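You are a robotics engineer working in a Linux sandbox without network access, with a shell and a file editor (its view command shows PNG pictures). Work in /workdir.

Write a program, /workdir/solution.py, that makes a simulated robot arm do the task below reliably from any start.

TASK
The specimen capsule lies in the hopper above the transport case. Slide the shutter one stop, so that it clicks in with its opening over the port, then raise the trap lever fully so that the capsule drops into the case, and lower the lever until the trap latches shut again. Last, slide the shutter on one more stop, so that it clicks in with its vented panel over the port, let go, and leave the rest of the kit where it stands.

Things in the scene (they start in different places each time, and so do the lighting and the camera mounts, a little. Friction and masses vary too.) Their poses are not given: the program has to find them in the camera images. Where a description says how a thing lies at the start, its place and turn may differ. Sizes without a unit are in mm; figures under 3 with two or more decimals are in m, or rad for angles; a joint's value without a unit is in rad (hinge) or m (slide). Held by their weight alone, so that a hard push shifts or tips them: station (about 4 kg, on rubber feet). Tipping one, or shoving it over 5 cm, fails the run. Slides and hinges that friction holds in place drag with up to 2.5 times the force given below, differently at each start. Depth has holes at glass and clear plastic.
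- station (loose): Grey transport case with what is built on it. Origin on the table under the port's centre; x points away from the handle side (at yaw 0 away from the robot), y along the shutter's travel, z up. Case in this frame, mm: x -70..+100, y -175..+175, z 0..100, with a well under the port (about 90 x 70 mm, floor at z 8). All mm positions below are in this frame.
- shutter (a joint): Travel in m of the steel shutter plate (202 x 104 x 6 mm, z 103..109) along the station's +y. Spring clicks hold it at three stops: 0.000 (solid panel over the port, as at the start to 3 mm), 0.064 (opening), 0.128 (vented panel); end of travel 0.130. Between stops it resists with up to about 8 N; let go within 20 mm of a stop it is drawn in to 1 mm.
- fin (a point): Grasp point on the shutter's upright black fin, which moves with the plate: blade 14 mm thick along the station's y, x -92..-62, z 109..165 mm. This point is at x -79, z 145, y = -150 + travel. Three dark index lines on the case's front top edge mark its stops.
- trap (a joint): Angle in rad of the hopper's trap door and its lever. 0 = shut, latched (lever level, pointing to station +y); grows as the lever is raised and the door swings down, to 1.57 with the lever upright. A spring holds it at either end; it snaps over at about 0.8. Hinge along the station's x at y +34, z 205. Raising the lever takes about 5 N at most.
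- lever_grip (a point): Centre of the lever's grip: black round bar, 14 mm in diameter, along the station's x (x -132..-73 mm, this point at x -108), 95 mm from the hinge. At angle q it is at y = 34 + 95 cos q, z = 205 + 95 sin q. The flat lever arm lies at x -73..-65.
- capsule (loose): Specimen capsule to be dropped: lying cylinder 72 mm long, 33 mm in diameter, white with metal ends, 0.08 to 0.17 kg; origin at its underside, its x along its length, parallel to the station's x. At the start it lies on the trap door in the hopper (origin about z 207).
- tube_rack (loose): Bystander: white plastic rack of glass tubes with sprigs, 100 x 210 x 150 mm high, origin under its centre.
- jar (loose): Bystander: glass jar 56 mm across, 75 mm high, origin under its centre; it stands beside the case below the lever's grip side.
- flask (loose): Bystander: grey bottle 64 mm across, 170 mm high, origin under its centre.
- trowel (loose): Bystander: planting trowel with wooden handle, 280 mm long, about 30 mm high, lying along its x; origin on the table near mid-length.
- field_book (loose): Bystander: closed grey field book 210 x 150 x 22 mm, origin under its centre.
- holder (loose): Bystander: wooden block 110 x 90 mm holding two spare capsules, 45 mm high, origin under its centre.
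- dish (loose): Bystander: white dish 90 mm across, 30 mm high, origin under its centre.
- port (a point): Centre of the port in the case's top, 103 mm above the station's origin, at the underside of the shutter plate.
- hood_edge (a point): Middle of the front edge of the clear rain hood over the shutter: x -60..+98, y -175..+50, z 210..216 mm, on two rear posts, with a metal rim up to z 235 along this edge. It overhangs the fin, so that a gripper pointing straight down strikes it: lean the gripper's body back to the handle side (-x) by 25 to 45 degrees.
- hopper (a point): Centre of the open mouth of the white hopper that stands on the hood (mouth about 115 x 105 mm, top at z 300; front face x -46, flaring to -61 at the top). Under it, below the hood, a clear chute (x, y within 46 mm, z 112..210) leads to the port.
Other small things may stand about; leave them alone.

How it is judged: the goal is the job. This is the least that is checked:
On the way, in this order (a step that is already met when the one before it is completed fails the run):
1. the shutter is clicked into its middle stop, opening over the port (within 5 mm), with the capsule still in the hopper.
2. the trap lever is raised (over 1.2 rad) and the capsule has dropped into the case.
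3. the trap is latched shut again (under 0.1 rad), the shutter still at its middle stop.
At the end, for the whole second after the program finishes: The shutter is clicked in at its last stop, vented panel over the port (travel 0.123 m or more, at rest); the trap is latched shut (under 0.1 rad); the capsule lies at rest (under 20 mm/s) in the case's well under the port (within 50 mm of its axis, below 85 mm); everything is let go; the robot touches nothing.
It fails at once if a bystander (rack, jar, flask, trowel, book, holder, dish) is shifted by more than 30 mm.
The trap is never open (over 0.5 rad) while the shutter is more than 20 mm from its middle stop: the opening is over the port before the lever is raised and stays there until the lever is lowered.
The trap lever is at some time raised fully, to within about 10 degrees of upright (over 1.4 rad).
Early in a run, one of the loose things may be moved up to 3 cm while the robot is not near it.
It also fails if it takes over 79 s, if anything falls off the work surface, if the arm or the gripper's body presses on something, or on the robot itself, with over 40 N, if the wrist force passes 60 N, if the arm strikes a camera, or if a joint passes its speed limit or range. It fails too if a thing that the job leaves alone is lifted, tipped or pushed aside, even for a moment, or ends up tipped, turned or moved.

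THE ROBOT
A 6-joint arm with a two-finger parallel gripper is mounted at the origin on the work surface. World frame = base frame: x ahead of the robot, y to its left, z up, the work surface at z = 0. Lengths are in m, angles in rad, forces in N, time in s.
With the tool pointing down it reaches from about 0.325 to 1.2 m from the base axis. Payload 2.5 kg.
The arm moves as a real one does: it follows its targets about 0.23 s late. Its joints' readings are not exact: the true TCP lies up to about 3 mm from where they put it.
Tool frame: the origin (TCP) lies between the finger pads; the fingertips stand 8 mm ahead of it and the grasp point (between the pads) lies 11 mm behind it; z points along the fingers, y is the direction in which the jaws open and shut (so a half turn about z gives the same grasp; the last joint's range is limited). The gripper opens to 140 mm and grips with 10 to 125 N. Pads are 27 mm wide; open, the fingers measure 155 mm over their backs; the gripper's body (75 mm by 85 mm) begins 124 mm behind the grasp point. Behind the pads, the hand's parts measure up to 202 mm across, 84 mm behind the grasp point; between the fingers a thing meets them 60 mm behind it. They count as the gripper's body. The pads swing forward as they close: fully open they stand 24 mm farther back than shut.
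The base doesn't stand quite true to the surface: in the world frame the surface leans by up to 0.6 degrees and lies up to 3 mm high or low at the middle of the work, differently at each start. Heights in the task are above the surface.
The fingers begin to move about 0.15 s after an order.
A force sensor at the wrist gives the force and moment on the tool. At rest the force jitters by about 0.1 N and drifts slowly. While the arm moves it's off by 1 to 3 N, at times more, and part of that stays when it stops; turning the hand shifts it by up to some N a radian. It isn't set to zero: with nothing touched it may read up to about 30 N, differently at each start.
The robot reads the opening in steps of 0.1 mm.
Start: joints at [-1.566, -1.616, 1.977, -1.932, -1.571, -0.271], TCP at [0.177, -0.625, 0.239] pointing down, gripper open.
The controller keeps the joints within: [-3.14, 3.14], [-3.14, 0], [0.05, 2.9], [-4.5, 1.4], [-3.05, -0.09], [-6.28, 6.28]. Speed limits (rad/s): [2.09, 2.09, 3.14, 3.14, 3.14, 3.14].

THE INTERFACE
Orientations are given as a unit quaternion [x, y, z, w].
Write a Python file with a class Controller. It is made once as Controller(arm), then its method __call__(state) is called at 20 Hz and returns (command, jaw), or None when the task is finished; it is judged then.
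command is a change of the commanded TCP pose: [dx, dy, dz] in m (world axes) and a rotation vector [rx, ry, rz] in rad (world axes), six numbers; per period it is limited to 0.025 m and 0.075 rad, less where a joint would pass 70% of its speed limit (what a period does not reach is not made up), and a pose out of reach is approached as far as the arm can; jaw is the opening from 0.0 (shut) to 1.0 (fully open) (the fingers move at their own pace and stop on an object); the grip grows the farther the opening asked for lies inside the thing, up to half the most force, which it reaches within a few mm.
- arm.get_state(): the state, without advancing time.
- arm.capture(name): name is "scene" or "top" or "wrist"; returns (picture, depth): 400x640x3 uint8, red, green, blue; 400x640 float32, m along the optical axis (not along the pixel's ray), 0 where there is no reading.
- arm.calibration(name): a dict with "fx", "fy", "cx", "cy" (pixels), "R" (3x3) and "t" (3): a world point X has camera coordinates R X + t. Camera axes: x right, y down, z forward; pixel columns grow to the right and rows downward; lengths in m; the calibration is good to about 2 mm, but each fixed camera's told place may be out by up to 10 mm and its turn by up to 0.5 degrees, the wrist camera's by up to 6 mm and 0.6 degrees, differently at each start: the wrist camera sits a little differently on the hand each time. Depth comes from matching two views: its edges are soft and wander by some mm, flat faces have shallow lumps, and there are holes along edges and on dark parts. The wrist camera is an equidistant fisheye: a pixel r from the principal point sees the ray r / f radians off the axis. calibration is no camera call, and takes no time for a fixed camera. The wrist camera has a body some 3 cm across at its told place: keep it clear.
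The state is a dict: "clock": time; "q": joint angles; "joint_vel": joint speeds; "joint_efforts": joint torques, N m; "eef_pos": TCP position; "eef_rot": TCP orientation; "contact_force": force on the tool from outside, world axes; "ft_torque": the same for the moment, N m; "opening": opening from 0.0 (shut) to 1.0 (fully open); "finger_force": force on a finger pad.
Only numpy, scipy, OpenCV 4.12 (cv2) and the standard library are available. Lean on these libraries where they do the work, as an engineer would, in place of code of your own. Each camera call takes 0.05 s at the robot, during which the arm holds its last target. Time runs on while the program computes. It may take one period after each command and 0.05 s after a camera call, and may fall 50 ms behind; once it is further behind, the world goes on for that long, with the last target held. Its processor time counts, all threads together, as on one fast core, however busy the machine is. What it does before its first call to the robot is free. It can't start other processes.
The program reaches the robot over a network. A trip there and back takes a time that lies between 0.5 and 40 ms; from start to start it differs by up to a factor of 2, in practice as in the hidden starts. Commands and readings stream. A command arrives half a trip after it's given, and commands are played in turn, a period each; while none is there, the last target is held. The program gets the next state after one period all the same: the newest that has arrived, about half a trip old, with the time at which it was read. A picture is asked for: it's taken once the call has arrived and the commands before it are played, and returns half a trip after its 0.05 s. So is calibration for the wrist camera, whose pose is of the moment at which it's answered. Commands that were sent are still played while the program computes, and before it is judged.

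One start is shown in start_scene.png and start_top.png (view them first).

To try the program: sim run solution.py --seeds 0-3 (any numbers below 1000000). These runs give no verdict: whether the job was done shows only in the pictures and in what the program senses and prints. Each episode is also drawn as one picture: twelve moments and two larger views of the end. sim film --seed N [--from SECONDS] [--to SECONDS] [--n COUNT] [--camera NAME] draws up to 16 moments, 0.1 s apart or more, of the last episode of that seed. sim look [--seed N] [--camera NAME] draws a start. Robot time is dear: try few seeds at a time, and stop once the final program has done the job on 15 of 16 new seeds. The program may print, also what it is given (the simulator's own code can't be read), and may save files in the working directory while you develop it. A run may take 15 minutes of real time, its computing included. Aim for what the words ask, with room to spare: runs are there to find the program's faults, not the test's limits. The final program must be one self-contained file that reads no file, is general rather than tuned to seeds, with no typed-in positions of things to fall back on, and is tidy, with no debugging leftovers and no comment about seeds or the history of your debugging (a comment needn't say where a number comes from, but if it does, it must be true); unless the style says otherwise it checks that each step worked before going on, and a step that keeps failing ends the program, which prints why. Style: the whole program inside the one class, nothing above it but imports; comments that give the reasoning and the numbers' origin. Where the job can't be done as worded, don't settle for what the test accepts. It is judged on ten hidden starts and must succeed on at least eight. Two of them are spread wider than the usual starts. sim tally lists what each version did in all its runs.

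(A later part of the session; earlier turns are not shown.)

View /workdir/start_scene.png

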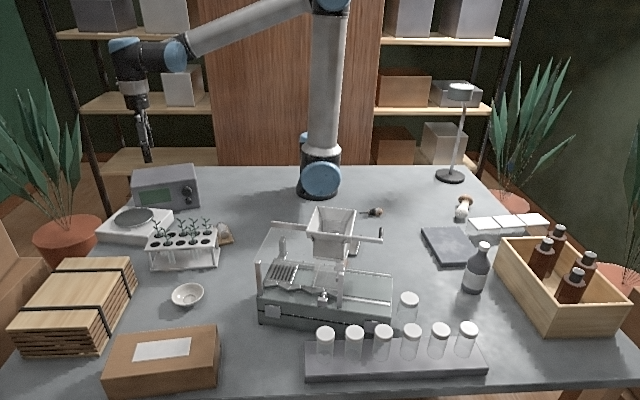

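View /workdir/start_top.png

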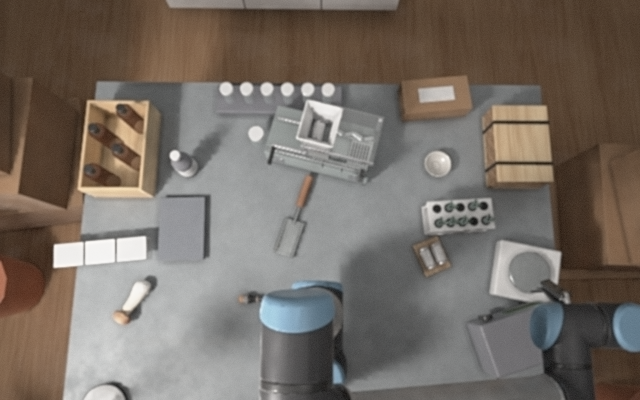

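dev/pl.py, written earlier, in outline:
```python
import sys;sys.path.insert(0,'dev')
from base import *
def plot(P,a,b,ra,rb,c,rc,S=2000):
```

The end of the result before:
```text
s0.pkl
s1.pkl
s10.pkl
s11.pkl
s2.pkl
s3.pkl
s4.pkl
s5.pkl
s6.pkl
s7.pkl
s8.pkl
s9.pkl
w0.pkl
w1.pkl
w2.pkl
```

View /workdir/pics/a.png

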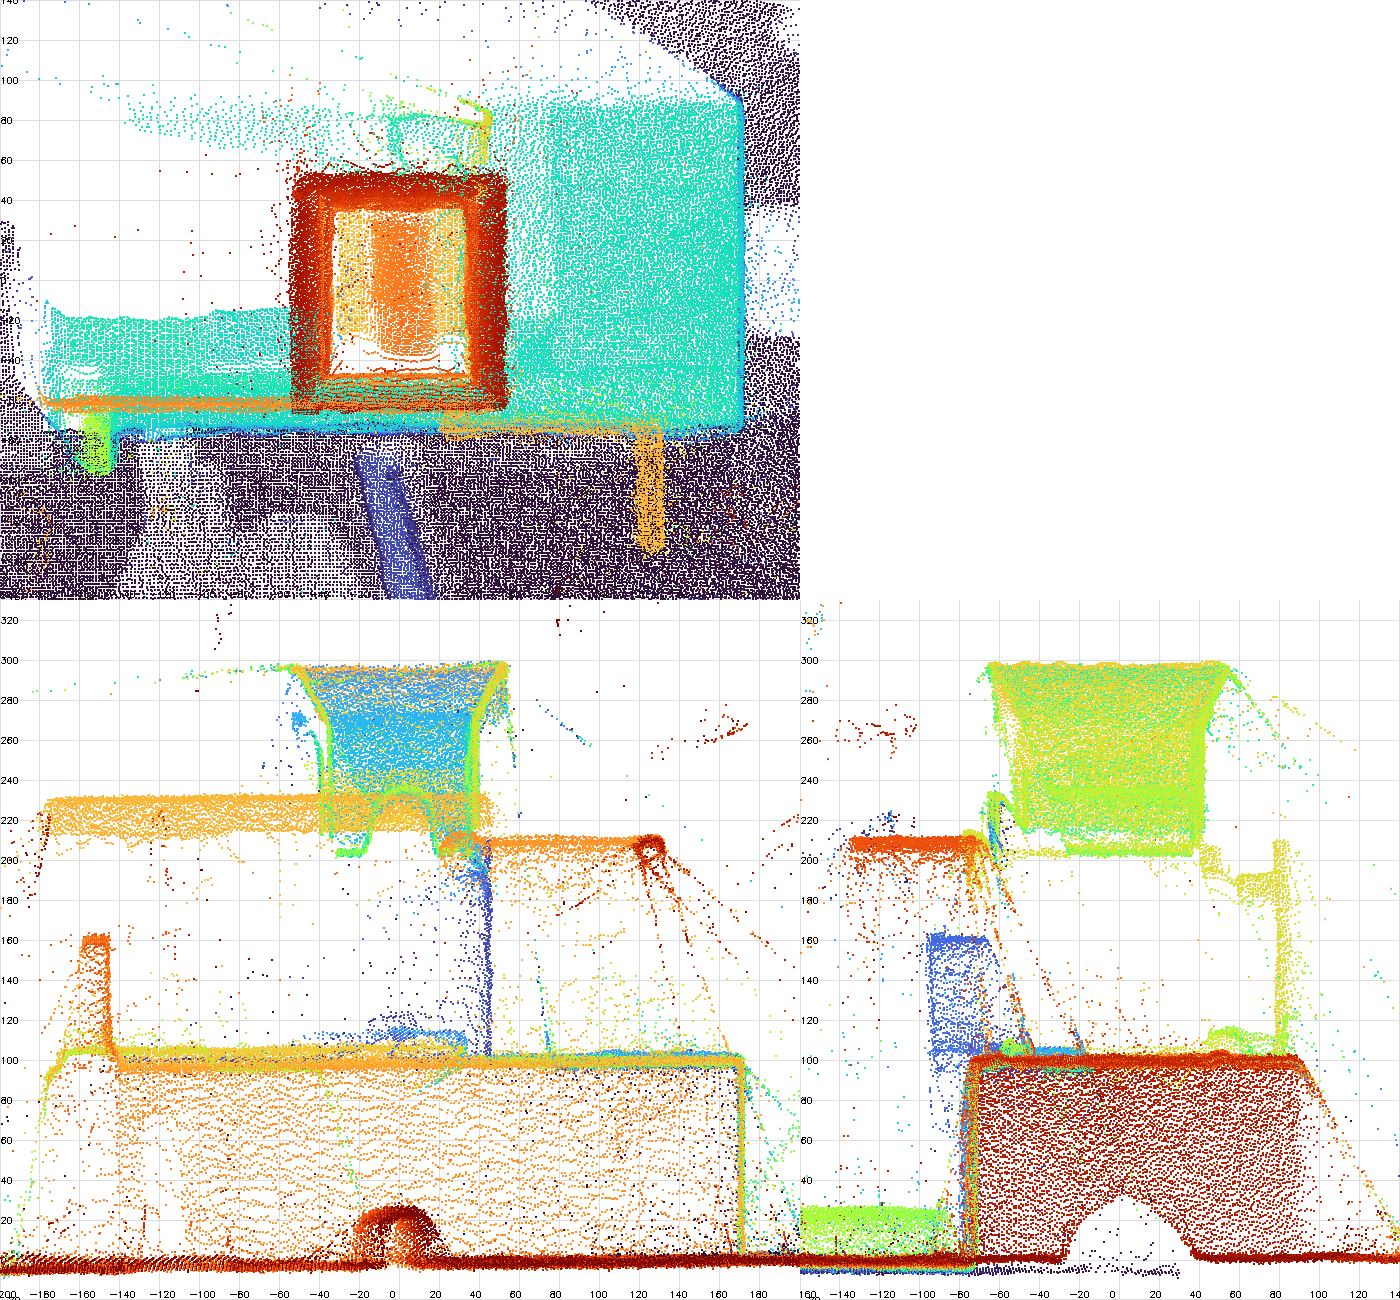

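```bash
cd /workdir; cat > dev/fg.py <<'E'
from pl import *
rows=[]
for k in range(3):
    d=pickle.load(open(f'data/w{k}.pkl','rb'));r=[]
    for n in ['fin','fin2']:
        (im,dp),cal,st=d[n];R=Rot.from_quat(st['eef_rot'])
        P=R.inv().apply(Controller.cloud(dp,cal,True)-st['eef_pos']);P=P[(abs(P[:,0])<.04)&(abs(P[:,1])<.06)&(P[:,2]<.02)&(P[:,2]>-.08)]
        r+=[plot(P,1,2,(-.05,.05),(-.08,.02),0,(-.02,.02),4000),plot(P,1,0,(-.05,.05),(-.05,.05),2,(-.08,.02),4000)] if n=='fin2' else [plot(P,1,2,(-.05,.05),(-.08,.02),0,(-.02,.02),4000),plot(P,0,2,(-.05,.05),(-.08,.02),1,(-.04,.04),4000)]
    print(R.inv().apply(-cal['R'].T@cal['t']-st['eef_pos']))
    rows.append(np.hstack([x[:399,:399] for x in r]))
cv2.imwrite('pics/a.png',np.vstack(rows))
E
python3 dev/fg.py
```

View /workdir/pics/a.png

```text
[ 0.0736177  -0.02603948 -0.21571483]
[ 0.07362825 -0.02602601 -0.21570645]
[ 0.0736136  -0.02603036 -0.21570979]
```

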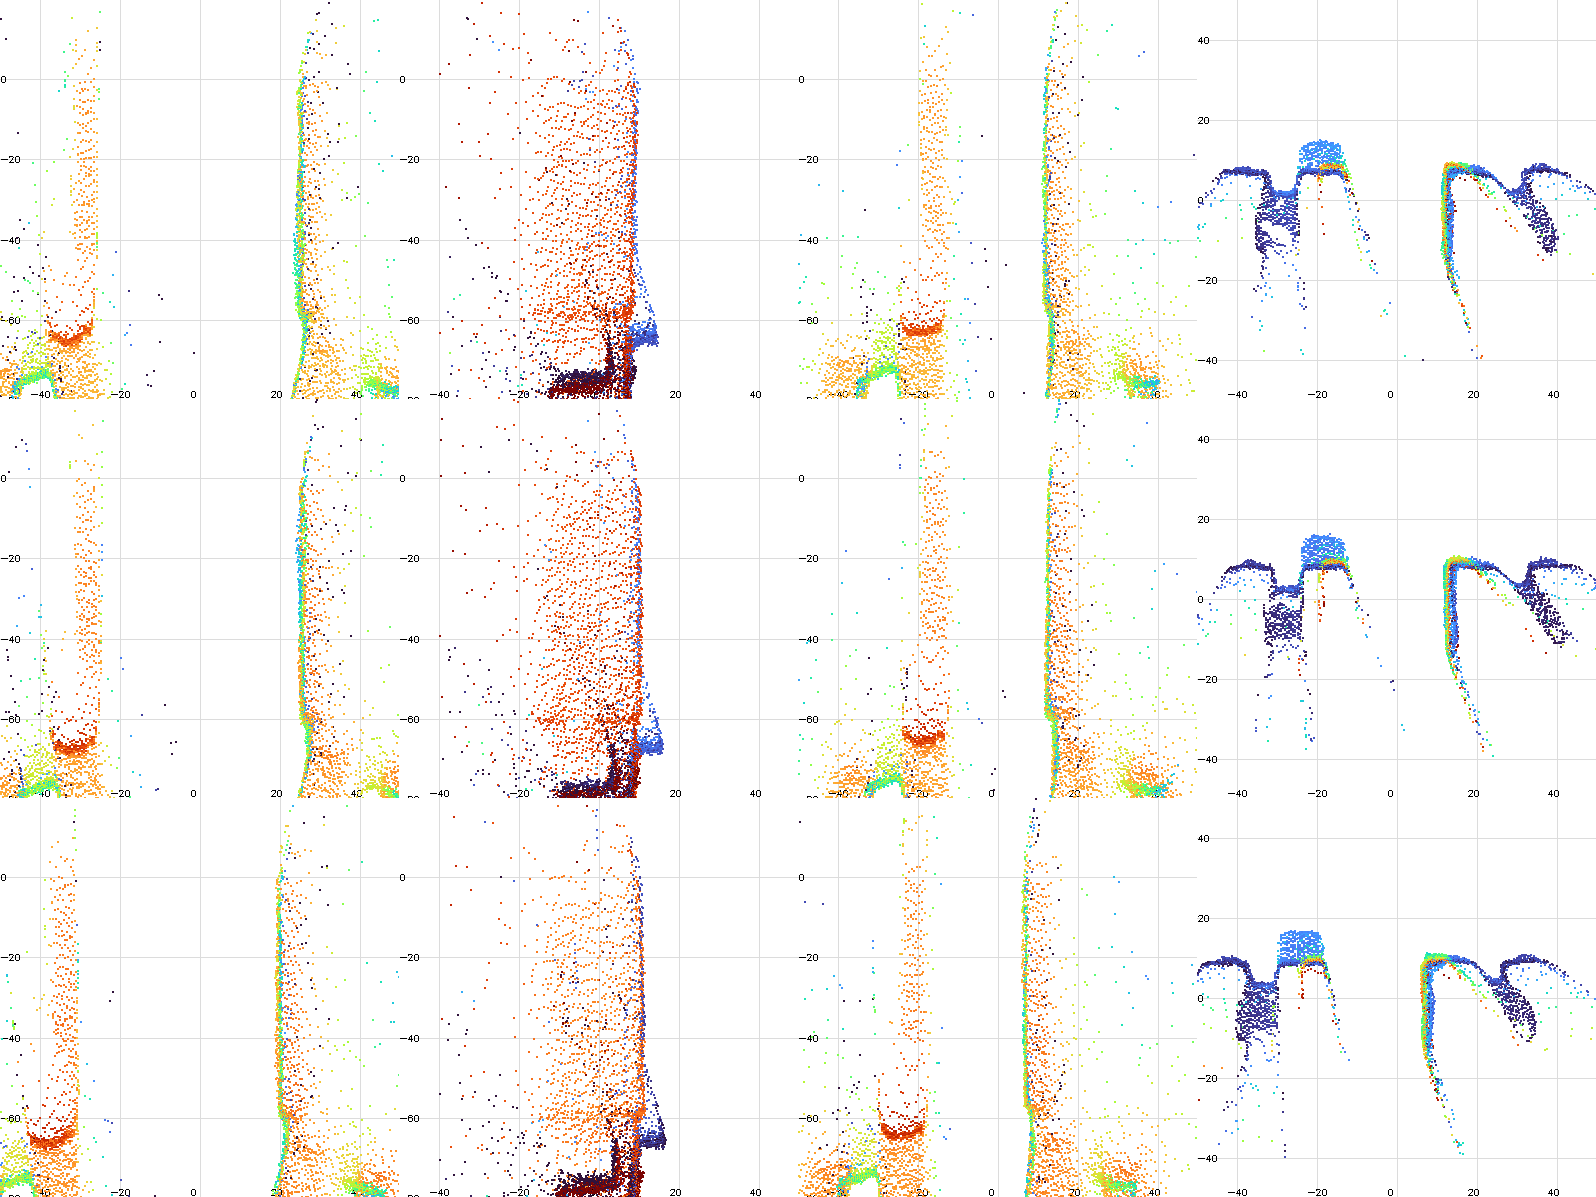

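```bash
cd /workdir; cat > solution.py <<'E'
import cv2
import numpy as np
from scipy.optimize import least_squares
from scipy.spatial.transform import Rotation


class Controller:
    """Drops the capsule into the case: shutter on, lever up, lever down, shutter on.

    The fixed cameras find the station roughly. The wrist camera's depth is then fitted to the
    station's given dimensions before and after every stroke, which aims the hand and tells
    whether the stroke worked.

    Handles are not squeezed but caged between the pads with a little play. The station stands
    by its weight alone, and a stiff arm clamped to a slide or hinge would turn every millimetre
    of error into force on it. In a cage only one pad pushes, and the springs are free to click
    each part home.

    Lengths are in m and angles in rad; positions are in the station's frame unless said otherwise.
    """

    PERIOD = 0.05
    FULL_OPENING = 0.140

    # From the task's description. Boxes are (lowest corner, highest corner).
    CASE = ((-0.070, -0.175, 0.0), (0.100, 0.175, 0.100))
    FIN = ((-0.092, -0.157, 0.109), (-0.062, -0.143, 0.165))  # at travel 0
    FIN_GRASP = np.array([-0.079, -0.150, 0.145])
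    FIRST_STOP, MIDDLE_STOP, LAST_STOP = 0.0, 0.064, 0.128
    HINGE = np.array([-0.108, 0.034, 0.205])  # on the hinge's axis, level with the grip's centre
    LEVER_LENGTH, BAR_RADIUS = 0.095, 0.007
    SHUT, UPRIGHT = 0.0, 1.57
    # The task gives the rim's place and top; its thickness and the hopper's walls (half widths
    # at the foot of the flare and at the mouth) were measured in wrist camera depth.
    HOOD_RIM = ((-0.060, -0.175, 0.216), (-0.056, 0.050, 0.235))
    HOPPER_Z, HOPPER_X, HOPPER_Y = (0.270, 0.300), (0.044, 0.059), (0.037, 0.053)

    # Both handles are 14 mm thick: 18 mm of room a side to get round them, 4 mm in the cage.
    JAW_CLEAR, JAW_CAGE = 0.050, 0.022
    # Drawn back this far along the fingers, the hand is clear of a handle and has it in view.
    STANDOFF = 0.075
    # The task asks for 25 to 45 degrees. The low end keeps the wrist away from the robot's base.
    FIN_LEAN = np.radians(28)
    # Rolled by 90 degrees the jaws would push the shut lever squarely, but the hand would sweep
    # the table. At 55 degrees all of it stays above the tallest bystander (170 mm).
    LEVER_ROLL = np.radians(55)

    # Changes of the wrist force that stop a move, in N. Reaching should touch nothing (the sensor
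    # errs by some 3 N); a stroke meets up to 8 N, or 2.5 times that if friction is high.
    REACH_FORCE, STROKE_FORCE = 10.0, 25.0
    TRIES = 3

    def __init__(self, arm):
        self.arm = arm
        self.state = None
        self.pos = self.rot = None  # commanded TCP pose, world frame
        self.jaw = self.JAW_CLEAR
        self.origin = self.axes = None  # the station's pose, world frame
        self.camera_error = None  # of the wrist camera, along the jaws' direction
        self.points = None  # the latest wrist view
        self.steps = self.job()

    def __call__(self, state):
        self.state = state
        try:
            return next(self.steps, None)
        except RuntimeError as why:
            print(f"Stopped at {state['clock']:.1f} s: {why}")
            return None

    # ---------------------------------------------------------------- the job

    def job(self):
        self.adopt_measured_pose()
        self.find_station()
        yield from self.swing_to(*self.overview_pose())
        yield from self.survey()

        yield from self.move(*self.fin_pose(self.FIRST_STOP, self.STANDOFF))
        yield from self.slide_shutter(self.FIRST_STOP, self.MIDDLE_STOP)

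        # Between fin and lever the hand arches up and out, over the lever's bar.
        arch = self.axes.apply([-0.02, 0.0, 0.07])
        yield from self.move(*self.lever_pose(self.SHUT, self.STANDOFF), arch=arch)
        yield from self.look()
        yield from self.turn_lever(self.SHUT, self.UPRIGHT)
        dropped = yield from self.await_drop()
        yield from self.turn_lever(self.UPRIGHT, self.SHUT)
        if not dropped:
            raise RuntimeError("the capsule did not drop into the case; the trap is shut again")

        yield from self.move(*self.fin_pose(self.MIDDLE_STOP, self.STANDOFF), arch=arch)
        yield from self.slide_shutter(self.MIDDLE_STOP, self.LAST_STOP)
        print(f"Done at {self.state['clock']:.1f} s.")

    def survey(self):
        """Fixes the station's pose from above, where it may have been moved since the start."""
        for _ in range(self.TRIES):
            yield from self.settle()
            if self.take_view() and self.capsule_in_hopper():
                return
            self.find_station()
            yield from self.move(*self.overview_pose())
        raise RuntimeError("cannot make out the station with the capsule in its hopper")

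    def slide_shutter(self, start, goal):
        yield from self.look()
        # The spring draws the shutter in to 1 mm; the rest of the 4 mm is for the camera.
        yield from self.operate("shutter", self.fin_pose, self.shutter_travel, start, goal,
                                tolerance=0.004, speed=0.035)

    def turn_lever(self, start, goal):
        # 0.06 rad is 6 mm at the grip: more than the camera's error, less than the 0.1 allowed.
        yield from self.operate("trap lever", self.lever_pose, self.lever_angle, start, goal,
                                tolerance=0.06, speed=0.45)

    def operate(self, name, pose_at, measure, start, goal, tolerance, speed):
        """Takes a handle to `goal`, from a fresh view at the stand-off of position `start`.

        pose_at(position, back) is the hand's pose, measure() the position in the latest view.
        """
        def stroke(first, last, back):
            return (yield from self.follow(lambda u: pose_at(first + u * (last - first), back),
                                           abs(last - first) / speed, self.STROKE_FORCE))

        hand, handle = start, measure()
        for _ in range(self.TRIES):
            # Line up at the stand-off, along the handle's own path, then reach straight in.
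            yield from self.move(*pose_at(hand, self.STANDOFF))
            if abs(handle - hand) > tolerance:
                yield from stroke(hand, handle, self.STANDOFF)
            hand = handle
            if (yield from self.move(*pose_at(hand, 0.0), speed=0.06)) == 1.0:
                yield from self.set_jaw(self.JAW_CAGE)
                hand += (goal - hand) * (yield from stroke(hand, goal, 0.0))
                yield from self.hold(0.35)  # the arm lags by 0.23 s
                yield from self.set_jaw(self.JAW_CLEAR)
            yield from self.move(*pose_at(hand, self.STANDOFF), speed=0.09, limit=np.inf)
            yield from self.look()
            handle = measure()
            print(f"{name} at {handle:.3f}, wanted {goal:.3f}")
            if abs(handle - goal) <= tolerance:
                return
        raise RuntimeError(f"the {name} did not reach {goal:.3f} in {self.TRIES} tries")

    def await_drop(self):
        """Above the upright lever the camera looks straight down the hopper and the chute."""
        for _ in range(self.TRIES):
            if self.chute_is_empty():
                return True
            yield from self.hold(0.7)
            yield from self.look()
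        return self.chute_is_empty()

    # ---------------------------------------------------------------- poses of the hand

    def hand_pose(self, point, ahead, lean=0.0, roll=0.0):
        """World pose with the TCP `ahead` of `point` along the fingers.

        Without lean and roll the hand points down, jaws along y, camera on the hopper's side.
        Lean tips its body to -x; roll then turns it about x, the direction of the lever's hinge.
        """
        turn = Rotation.from_euler("xyx", [np.pi, -lean, roll])
        return self.origin + self.axes.apply(point + turn.apply([0, 0, ahead])), self.axes * turn

    def overview_pose(self):
        # In front of the hopper and 40 mm above it: the whole station fits in the picture.
        return self.hand_pose(np.array([-0.150, 0.0, 0.340]), 0.0, lean=np.radians(15))

    def fin_pose(self, travel, back):
        # The grasp point lies 11 mm behind the TCP.
        return self.hand_pose(self.FIN_GRASP + [0, travel, 0], 0.011 - back, lean=self.FIN_LEAN)

    def lever_pose(self, angle, back):
        # While it rises the bar slips from 26 to 12 mm behind the TCP. In that direction the
        # slanted pad's friction helps to lift it; in the other it could wedge it.
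        share = angle / self.UPRIGHT
        return self.hand_pose(self.bar_centre(angle), 0.026 - 0.014 * share - back,
                              roll=-self.LEVER_ROLL * (1 - share))

    def bar_centre(self, angle):
        return self.HINGE + self.LEVER_LENGTH * np.array([0, np.cos(angle), np.sin(angle)])

    # ---------------------------------------------------------------- motion

    def command(self, pos, rot):
        change = np.r_[pos - self.pos, (rot * self.rot.inv()).as_rotvec()]
        self.pos, self.rot = pos, rot
        return change, self.jaw / self.FULL_OPENING

    def adopt_measured_pose(self):
        self.pos = np.array(self.state["eef_pos"])
        self.rot = Rotation.from_quat(self.state["eef_rot"])

    def hold(self, duration):
        for _ in range(round(duration / self.PERIOD)):
            yield self.command(self.pos, self.rot)

    def settle(self):
        """Waits out the arm's lag. A step cut short by a joint's speed limit is not made up, so
        the record of the commanded pose is then renewed from where the arm has come to rest."""
        yield from self.hold(0.55)
        self.adopt_measured_pose()

    def set_jaw(self, opening):
        self.jaw = opening
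        for _ in range(round(1.0 / self.PERIOD)):
            yield self.command(self.pos, self.rot)
            if abs(self.state["opening"] * self.FULL_OPENING - opening) < 0.001:
                return

    def follow(self, path, duration, limit):
        """Runs along path(u), u from 0 to 1, easing in and out. Returns the u it got to: less
        than 1 if the wrist force changed by more than `limit` on the way."""
        unloaded = np.array(self.state["contact_force"])
        count = max(int(np.ceil(duration / self.PERIOD)), 4)
        shares = 0.5 - 0.5 * np.cos(np.linspace(0, np.pi, count + 1))
        for i in range(1, count + 1):
            yield self.command(*path(shares[i]))
            force = np.linalg.norm(self.state["contact_force"] - unloaded)
            if force > limit:
                print(f"Met {force:.0f} N; backing off.")
                # The command runs about 5 periods ahead of the arm: take back 8.
                retreat = max(i - 8, 0)
                for u in shares[retreat:i][::-1]:
                    yield self.command(*path(u))
                return shares[retreat]
        return 1.0

    def move(self, pos, rot, speed=0.2, arch=0.0, limit=REACH_FORCE):
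        """A straight move at the mean `speed`, bowed out at its middle by the vector `arch`."""
        pos0, rot0 = self.pos, self.rot
        turn = (rot * rot0.inv()).as_rotvec()
        # Easing makes the peak 1.57 times the mean: 0.6 rad/s stays well under the 1.5 allowed.
        duration = max(np.linalg.norm(pos - pos0) / speed, np.linalg.norm(turn) / 0.6)
        return (yield from self.follow(
            lambda u: (pos0 + u * (pos - pos0) + np.sin(np.pi * u) * arch,
                       Rotation.from_rotvec(u * turn) * rot0), duration, limit))

    def swing_to(self, pos, rot):
        """Goes round the base rather than past it, rising early to clear the things on the table."""
        def cylindrical(p):
            return np.array([np.hypot(p[0], p[1]), np.arctan2(p[1], p[0]), p[2]])

        first, last, rot0 = cylindrical(self.pos), cylindrical(pos), self.rot
        turn = (rot * rot0.inv()).as_rotvec()

        def path(u):
            radius, bearing, height = first + u * (last - first)
            return (np.array([radius * np.cos(bearing), radius * np.sin(bearing),
                              height + 0.1 * np.sin(np.pi * u)]),
                    Rotation.from_rotvec(u * turn) * rot0)

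        duration = max(abs(last[1] - first[1]) / 0.4, np.linalg.norm(turn) / 0.6, 3.0)
        if (yield from self.follow(path, duration, self.STROKE_FORCE)) < 1.0:
            raise RuntimeError("the hand met something on its way to the station")

    # ---------------------------------------------------------------- perception

    def cloud(self, camera):
        """The camera's depth readings as world points."""
        depth = self.arm.capture(camera)[1]
        lens = self.arm.calibration(camera)
        rows, columns = np.nonzero((depth > 0) & (depth < (0.8 if camera == "wrist" else 2.0)))
        rays = np.c_[(columns - lens["cx"]) / lens["fx"], (rows - lens["cy"]) / lens["fy"]]
        if camera == "wrist":  # equidistant fisheye: the radius is the angle off the axis
            angle = np.maximum(np.linalg.norm(rays, axis=1, keepdims=True), 1e-9)
            rays *= np.tan(angle) / angle
        return (np.c_[rays, np.ones(len(rays))] * depth[rows, columns, None] - lens["t"]) @ lens["R"]

    def find_station(self):
        """Rough pose, from the fixed cameras: the hopper gives the place and the case the yaw."""
        points = np.vstack([self.cloud("top"), self.cloud("scene")])
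        radius = np.hypot(points[:, 0], points[:, 1])
        points = points[(radius > 0.325) & (radius < 1.2) & (points[:, 0] > 0.25)]

        # The hopper's mouth is the largest thing at its height: find the 13 cm square with
        # the most 1 cm cells filled there.
        high = points[(points[:, 2] > 0.265) & (points[:, 2] < 0.320), :2]
        edges = np.arange(-1.2, 1.205, 0.01)
        filled = np.histogram2d(*high.T, bins=[edges, edges])[0] > 1
        counts = cv2.boxFilter(np.float32(filled), -1, (13, 13), normalize=False)
        if counts.max() < 30:
            raise RuntimeError("the fixed cameras do not show the hopper")
        peak = np.unravel_index(counts.argmax(), counts.shape)
        cells = np.argwhere(filled)
        centre = edges[0] + 0.01 * (cells[np.linalg.norm(cells - peak, axis=1) < 10].mean(axis=0) + 0.5)

        # Turn the case's outline about it until it holds the most lid and the least table.
        # The handle side faces the robot, which rules out the half turn.
        near = points[np.linalg.norm(points[:, :2] - centre, axis=1) < 0.22] - np.r_[centre, 0]
        votes = 1.0 * (abs(near[:, 2] - 0.105) < 0.025) - 1.0 * (near[:, 2] < 0.03)
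        low, top = np.array(self.CASE)[:, :2]

        def score(yaw):
            flat = Rotation.from_euler("z", -yaw).apply(near)[:, :2]
            return votes[np.all((flat > low) & (flat < top), axis=1)].sum()

        yaws = np.arctan2(centre[1], centre[0]) + np.radians(np.arange(-80, 81, 2))
        self.origin, self.axes = np.r_[centre, 0.0], Rotation.from_euler("z", max(yaws, key=score))

    def look(self):
        for _ in range(self.TRIES):
            yield from self.settle()
            if self.take_view():
                return
        raise RuntimeError("the wrist camera's view does not match the station")

    def take_view(self):
        """Takes a wrist view with the arm at rest and refits the station. Tells if it fitted."""
        local = self.rot.inv().apply(self.cloud("wrist") - self.pos)
        if self.camera_error is None:
            self.camera_error = self.pad_offset(local)
        local[:, 1] -= self.camera_error
        # Leave out the hand: its tips stand 8 mm ahead of the TCP, and their edges smear.
        local = local[(local[:, 2] > 0.025) | (local[:, 0] > 0.045)]
        world = self.pos + self.rot.apply(local)
        fitted = self.fit_station(world)
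        self.points = self.axes.inv().apply(world - self.origin)
        return fitted

    def pad_offset(self, local):
        """The camera's told place may be 6 mm out, more than the cage's play. It sees the inner
        face of the +y pad, whose true place is half the opening: the difference is its error."""
        offsets = local[:, 1] - self.state["opening"] * self.FULL_OPENING / 2
        on_pad = (abs(offsets) < 0.012) & (abs(local[:, 0] + 0.004) < 0.006) & (abs(local[:, 2] + 0.025) < 0.02)
        if on_pad.sum() < 30:
            raise RuntimeError("the wrist camera does not show the finger pad")
        return np.median(offsets[on_pad])

    @staticmethod
    def box_distance(points, box):
        """Signed distance from a box's surface."""
        beyond = np.maximum(box[0] - points, points - box[1])
        return np.linalg.norm(np.maximum(beyond, 0), axis=1) + np.minimum(beyond.max(axis=1), 0)

    def station_distance(self, points):
        """Distance from the nearest fixed part: case, hood rim, hopper wall or table."""
        x, y, z = points.T
        wall = np.maximum(abs(x) - np.interp(z, self.HOPPER_Z, self.HOPPER_X),
                          abs(y) - np.interp(z, self.HOPPER_Z, self.HOPPER_Y))
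        # The walls, about 3 mm thick, stand on the hood (z 216).
        hopper = np.hypot(wall, z - np.clip(z, 0.216, 0.2985)) - 0.0015
        return np.minimum.reduce([self.box_distance(points, self.CASE),
                                  self.box_distance(points, self.HOOD_RIM), hopper, z])

    def fit_station(self, world):
        """Robust fit of the station's pose to world points. Keeps it only if most of them agree."""
        points = self.axes.inv().apply(world - self.origin)
        # The case's outline and 40 mm more, for a station that has been moved. Only a few table
        # points are kept: they tell nothing of its place.
        points = points[(abs(points[:, 0] - 0.015) < 0.125) & (abs(points[:, 1]) < 0.215) & (points[:, 2] < 0.33)]
        above, table = points[points[:, 2] > 0.035], points[points[:, 2] <= 0.035]
        if len(above) < 2000:
            return False
        above = above[::len(above) // 1500]
        points = np.vstack([above, table[::len(table) // 200 + 1]])

        def moved(change, which):
            return Rotation.from_rotvec(change[3:]).inv().apply(which - change[:3])

        def residuals(change):
            # A weak pull to the former pose holds any direction that this view leaves free.
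            return np.r_[self.station_distance(moved(change, points)), 0.1 * change]

        change = np.zeros(6)
        for scale in (0.015, 0.005, 0.002):  # from a rough pose down to the depth's noise
            change = least_squares(residuals, change, loss="cauchy", f_scale=scale, max_nfev=12,
                                   x_scale=[1, 1, 1, 5, 5, 5], ftol=1e-3).x
        agreeing = np.mean(abs(self.station_distance(moved(change, above))) < 0.004)
        if agreeing < 0.55:
            return False
        self.origin = self.origin + self.axes.apply(change[:3])
        self.axes = self.axes * Rotation.from_rotvec(change[3:])
        return True

    def points_in(self, low, high):
        return self.points[np.all((self.points > low) & (self.points < high), axis=1)]

    @staticmethod
    def best_position(name, candidates, distance_at):
        """The candidate position that puts the most points within 2 mm of a handle's surface."""
        support = [np.exp(-(distance_at(c) / 0.002) ** 2).sum() for c in candidates]
        if max(support) < 40:
            raise RuntimeError(f"the wrist camera does not show the {name}")
        return candidates[np.argmax(support)]

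    def shutter_travel(self):
        # The blade's upper half, in front of the hood, over the whole of its travel.
        blade = self.points_in((-0.098, -0.170, 0.135), (-0.064, 0.0, 0.172))
        return self.best_position("fin", np.arange(-0.008, 0.138, 0.0005),
                                  lambda travel: self.box_distance(blade - [0, travel, 0], self.FIN))

    def lever_angle(self):
        # The bar, in front of the lever's flat arm, over the whole of its swing.
        bar = self.points_in((-0.132, 0.010, 0.180), (-0.082, 0.145, 0.315))
        return self.best_position(
            "lever", np.arange(-0.15, 1.72, 0.01),
            lambda angle: np.linalg.norm((bar - self.bar_centre(angle))[:, 1:], axis=1) - self.BAR_RADIUS)

    def capsule_in_hopper(self):
        # Lying on the door at z 207, the 33 mm capsule has its back at z 240.
        return len(self.points_in((-0.030, -0.025, 0.225), (0.030, 0.025, 0.248))) > 100

    def chute_is_empty(self):
        # Nothing between the well and the hopper's mouth, clear of the walls and the hanging door.
        return len(self.points_in((-0.030, -0.022, 0.095), (0.030, 0.022, 0.260))) < 100
E
cat > dev/off.py <<'E'
import sys;sys.path.insert(0,'.');sys.path.insert(0,'dev')
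import pickle,time,numpy as np,cv2
from solution import *
from pl import views
class Arm:
    def capture(s,n): return s.d[0]
    def calibration(s,n): return s.d[1]
def setup(c,a,v):
    a.d=v;c.state=v[2];c.adopt_measured_pose()
if __name__=='__main__':
  rng=np.random.default_rng(0)
  for k in range(3):
    d=pickle.load(open(f'data/w{k}.pkl','rb'));a=Arm();c=Controller(a);c.origin=np.r_[d['coarse'][0],0];c.axes=Rotation.from_euler('z',d['coarse'][1]);Ps=[]
    for n in ['over','fin','fin2','lever']:
        setup(c,a,d[n]);c.camera_error=None;t=time.process_time();ok=c.take_view();t=time.process_time()-t
        def tr(f):
            try: return round(f(),4)
            except RuntimeError: return None
        P=c.points_in((-.11,-.215,.035),(.14,.215,.33))
        print(k,n,ok,round(c.camera_error*1e3,1),(c.origin*1e3).round(1),c.axes.as_euler('xyz',degrees=True).round(2),tr(c.shutter_travel),tr(c.lever_angle),c.capsule_in_hopper(),np.mean(abs(c.station_distance(P))<.004).round(2),round(t,2));Ps.append(c.points)
    cv2.imwrite('pics/a.png',views(np.vstack(Ps)))
    setup(c,a,d['over']);c.take_view();o,r=c.origin,c.axes;res=[]
    for i in range(16):
        t=rng.uniform(0,7);c.origin=o+np.r_[.045*np.cos(t),.045*np.sin(t),0];c.axes=r*Rotation.from_euler('z',rng.choice([-12,12]),degrees=True)
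        ok=c.take_view();res.append((int(ok),round(float(np.linalg.norm(c.origin-o))*1e3,1)))
    print(res)
  class A2:
    def capture(s,n): return s.d[n][0]
    def calibration(s,n): return s.d[n][1]
  for k in range(12):
    a=A2();a.d=pickle.load(open(f'data/s{k}.pkl','rb'));c=Controller(a);t=time.process_time();c.find_station();print(c.origin.round(3),c.axes.as_euler('xyz',degrees=True)[2].round(),round(time.process_time()-t,2))
E
OMP_NUM_THREADS=1 python3 dev/off.py
```

View /workdir/pics/a.png

```text
0 over True -0.5 [ 623.7 -151.1   -2. ] [  0.28   0.13 -41.25] -0.004 0.02 True 0.75 0.04
0 fin True 0.1 [ 626.6 -153.    -2.2] [  0.51  -0.15 -41.43] -0.003 0.01 True 0.79 0.03
0 fin2 True -0.4 [ 625.3 -151.9   -3. ] [  0.37  -0.16 -41.36] -0.003 0.03 True 0.79 0.03
0 lever True -0.2 [ 620.7 -155.2    2.7] [ -0.75  -0.19 -41.15] None -0.02 False 0.85 0.02
[(1, 0.2), (1, 0.7), (1, 0.7), (1, 0.4), (1, 0.3), (1, 0.2), (1, 0.6), (1, 0.5), (1, 0.8), (1, 0.8), (1, 0.7), (1, 0.2), (1, 0.8), (1, 0.7), (1, 0.5), (1, 0.4)]
1 over True -0.2 [620.   78.    4.7] [ 0.86  0.11 -7.04] -0.0045 0.02 True 0.75 0.03
1 fin True 0.5 [621.   76.7   6.2] [ 0.95 -0.35 -6.99] -0.004 None True 0.79 0.03
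1 fin2 True 0.4 [620.4  76.7   4.6] [ 0.79 -0.29 -6.82] -0.003 None True 0.79 0.03
1 lever True 0.6 [619.9  73.1   4.3] [-0.12  0.25 -7.49] None -0.03 False 0.84 0.03
[(1, 0.5), (1, 0.8), (1, 0.9), (1, 0.8), (1, 0.9), (1, 0.9), (1, 1.0), (1, 0.8), (1, 0.8), (1, 0.8), (1, 0.5), (1, 0.5), (1, 0.5), (1, 0.7), (1, 0.9), (1, 0.5)]
2 over True -4.9 [655.1 147.7  -1.7] [0.19 0.43 4.21] -0.004 0.02 True 0.76 0.03
2 fin True -5.1 [656.6 146.5  -0.7] [0.33 0.03 4.08] -0.004 0.02 True 0.79 0.02
2 fin2 True -5.4 [656.1 146.4  -1.7] [0.18 0.05 4.26] -0.0035 0.02 True 0.79 0.03
2 lever True -5.1 [654.9 141.9  -0.7] [-0.62  0.6   3.76] None -0.02 False 0.85 0.02
[(1, 0.7), (1, 0.5), (1, 0.4), (1, 1.0), (1, 0.4), (1, 0.3), (1, 1.1), (1, 0.6), (1, 0.3), (1, 0.7), (1, 0.4), (1, 0.8), (1, 1.0), (1, 0.1), (1, 1.7), (1, 1.2)]
[0.627 0.073 0.   ] -7.0 0.02
[0.699 0.021 0.   ] 8.0 0.02
[ 0.627 -0.155  0.   ] -42.0 0.02
[0.657 0.153 0.   ] 3.0 0.02
[0.629 0.11  0.   ] 34.0 0.02
[0.647 0.062 0.   ] 3.0 0.03
[0.649 0.038 0.   ] -3.0 0.02
[0.671 0.014 0.   ] 13.0 0.02
[0.675 0.18  0.   ] 7.0 0.02
[0.631 0.016 0.   ] 9.0 0.03
[ 0.717 -0.07   0.   ] -14.0 0.03
[ 0.593 -0.096  0.   ] -21.0 0.03
```

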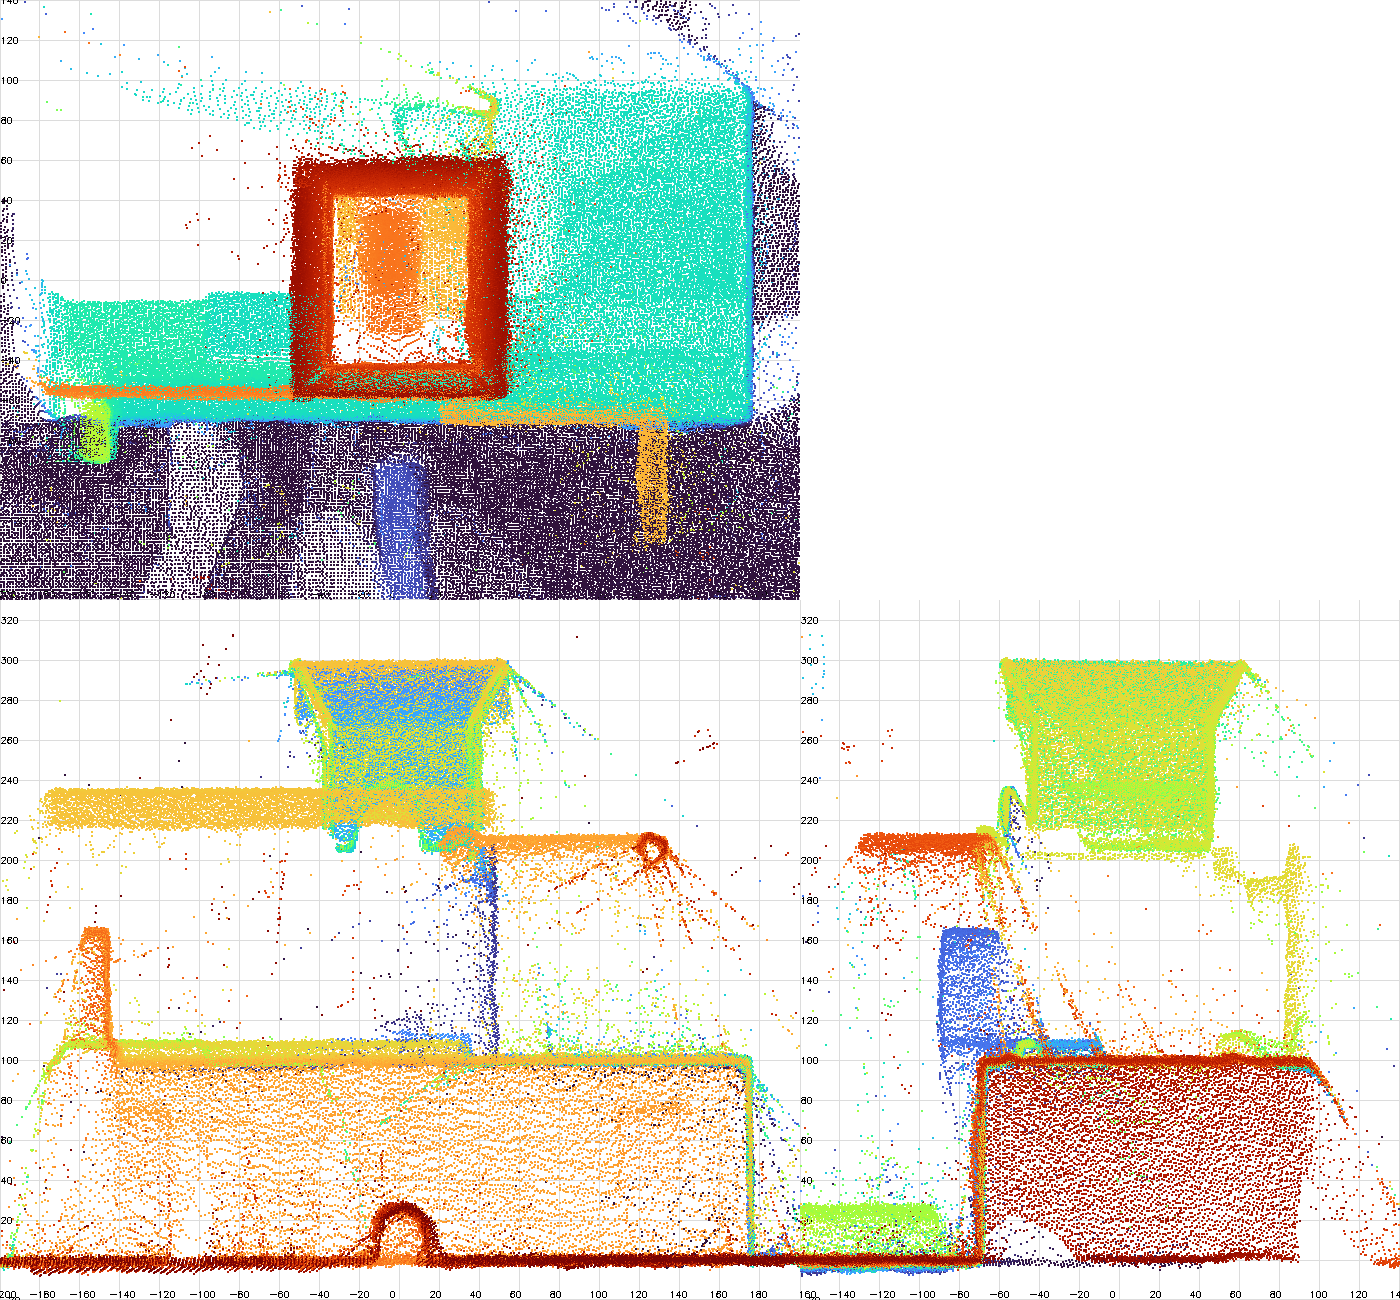

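```bash
cd /workdir; cat > dev/cs.py <<'E'
from off import *
from pl import plot
k=int(sys.argv[1])
d=pickle.load(open(f'data/w{k}.pkl','rb'));a=Arm();c=Controller(a);c.origin=np.r_[d['coarse'][0],0];c.axes=Rotation.from_euler('z',d['coarse'][1]);rows=[]
for n in ['over','fin','lever']:
    setup(c,a,d[n]);c.take_view();P=c.points
    A=plot(P[(abs(P[:,0])<.02)|((P[:,0]<-.076)&(P[:,0]>-.125))],1,2,(-.19,.19),(.14,.31),0,(-.12,.03),3000)
    B=plot(P[(abs(P[:,1])<.025)|(abs(P[:,1]+.15)<.004)|(abs(P[:,1]-.127)<.005)],0,2,(-.14,.08),(.14,.31),1,(-.16,.14),3000)
    rows.append(np.hstack([A,B]))
cv2.imwrite('pics/a.png',np.vstack(rows))
E
python3 dev/cs.py 2
```

View /workdir/pics/a.png

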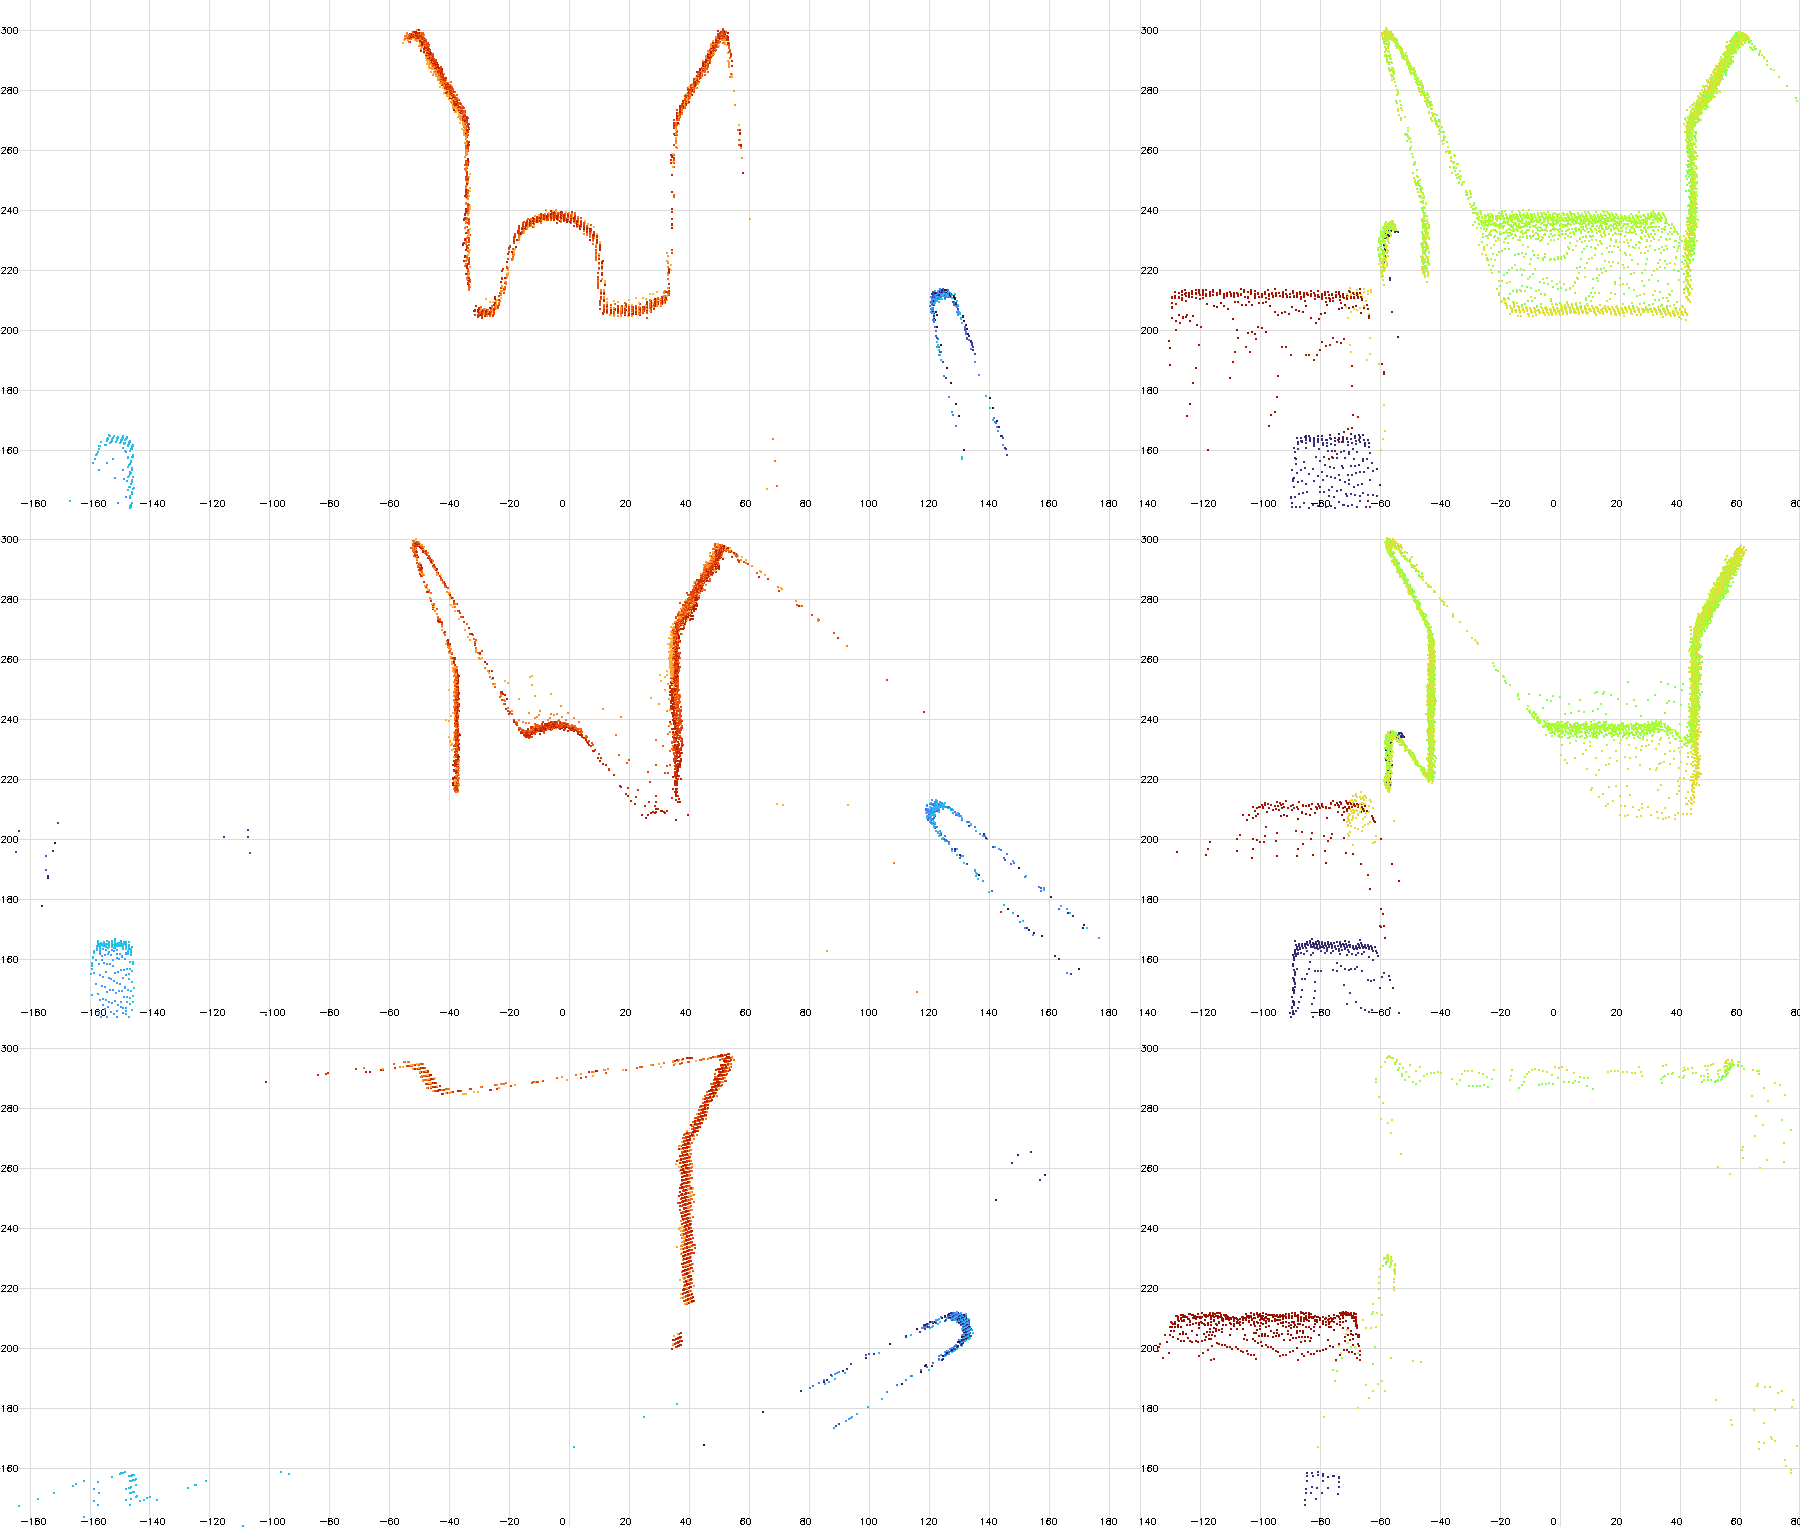

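```bash
cd /workdir; cat > dev/cal.py <<'E'
from off import *
V=[]
for k in range(3):
    d=pickle.load(open(f'data/w{k}.pkl','rb'));a=Arm();c=Controller(a);c.origin=np.r_[d['coarse'][0],0];c.axes=Rotation.from_euler('z',d['coarse'][1])
    for n in ['over','fin','fin2','lever']:
        setup(c,a,d[n]);c.take_view();P=c.points_in((-.14,-.215,-.02),(.14,.215,.33));cal=d[n][1]
        V.append((P[::len(P)//4000],c.axes.inv().apply(-cal['R'].T@cal['t']-c.origin)))
def dist(P,cam,h):
    cx,cy,hx,hy,t,z0,sl,rx=h
    q=P[:,:2]-[cx,cy];z=P[:,2];w=abs(q)-[hx,hy]-(sl*np.maximum(z-z0,0))[:,None];ax=w.argmax(1);i=np.arange(len(P))
    v=cam-P;out=np.sign(q[i,ax])*v[i,ax]-sl*(z>z0)*v[:,2]>0
    hop=np.hypot(w[i,ax]-np.where(out,t,-t)/2,z-np.clip(z,.21,.3))
    C=Controller;bd=C.box_distance
    bar=np.hypot(np.maximum(np.hypot(P[:,1]-.129,z-.205)-.007,-1),P[:,0]-np.clip(P[:,0],-.132,-.073))
    return np.min(np.abs([hop,bd(P,C.CASE),bd(P,((rx,-.175,.21),(rx+.004,.05,.235))),bd(P,C.FIN),bar,z]),axis=0)
def res(x):
    return np.concatenate([dist(Rotation.from_rotvec(p[3:]).inv().apply(P-p[:3]),cam,x[:8]) for (P,cam),p in zip(V,x[8:].reshape(-1,6))])
for cy in (0,.003):
  x=np.r_[0,cy,.044,.037,.004,.27,.5,-.06,np.tile([0,-cy,0,0,0,0],12)]
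  for s in (.003,.0015):
    r=least_squares(res,x,loss='cauchy',f_scale=s,x_scale='jac',max_nfev=40);x=r.x
  print((x[:8]*1e3).round(1),r.cost);print((x[8:].reshape(-1,6)*[1e3,1e3,1e3,57,57,57]).round(1))
E
python3 dev/cal.py
```

```text
[ 3.000e-01  3.500e+00  4.390e+01  3.640e+01  3.900e+00  2.690e+02
  5.371e+02 -6.320e+01] 0.05472441555788434
[[ 0.1 -2.9 -0.5  0.2  0.2  0.3]
 [ 0.1 -2.5 -0.7  0.1  0.4  0.4]
 [ 0.4 -2.9 -0.6  0.1  0.4  0.2]
 [ 1.8  0.6 -2.   0.9  0.   0.1]
 [ 0.2 -2.9 -0.5  0.2  0.1  0.2]
 [ 0.1 -2.6 -0.8  0.1  0.5  0.3]
 [ 0.4 -2.4 -0.8  0.2  0.5  0.2]
 [ 1.   0.6 -2.   0.9  0.   0.2]
 [ 0.1 -2.5 -0.6  0.2  0.2  0.2]
 [ 0.2 -2.6 -0.7  0.1  0.5  0.2]
 [ 0.4 -2.5 -0.7  0.2  0.5  0.2]
 [ 2.3  0.4 -1.7  0.8 -0.1  0.3]]
[ 3.000e-01  3.500e+00  4.390e+01  3.640e+01  3.900e+00  2.689e+02
  5.364e+02 -6.320e+01] 0.054726081743777466
[[ 0.1 -2.9 -0.5  0.2  0.2  0.3]
 [ 0.1 -2.5 -0.7  0.1  0.4  0.4]
 [ 0.4 -2.9 -0.6  0.1  0.4  0.2]
 [ 1.7  0.6 -2.   0.9  0.   0.1]
 [ 0.2 -2.9 -0.5  0.2  0.1  0.2]
 [ 0.1 -2.6 -0.7  0.1  0.5  0.3]
 [ 0.4 -2.4 -0.8  0.2  0.5  0.2]
 [ 1.1  0.6 -2.   0.9  0.   0.2]
 [ 0.1 -2.5 -0.6  0.2  0.2  0.2]
 [ 0.2 -2.6 -0.7  0.1  0.5  0.2]
 [ 0.4 -2.5 -0.7  0.2  0.5  0.2]
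 [ 2.3  0.4 -1.7  0.8 -0.1  0.3]]
```

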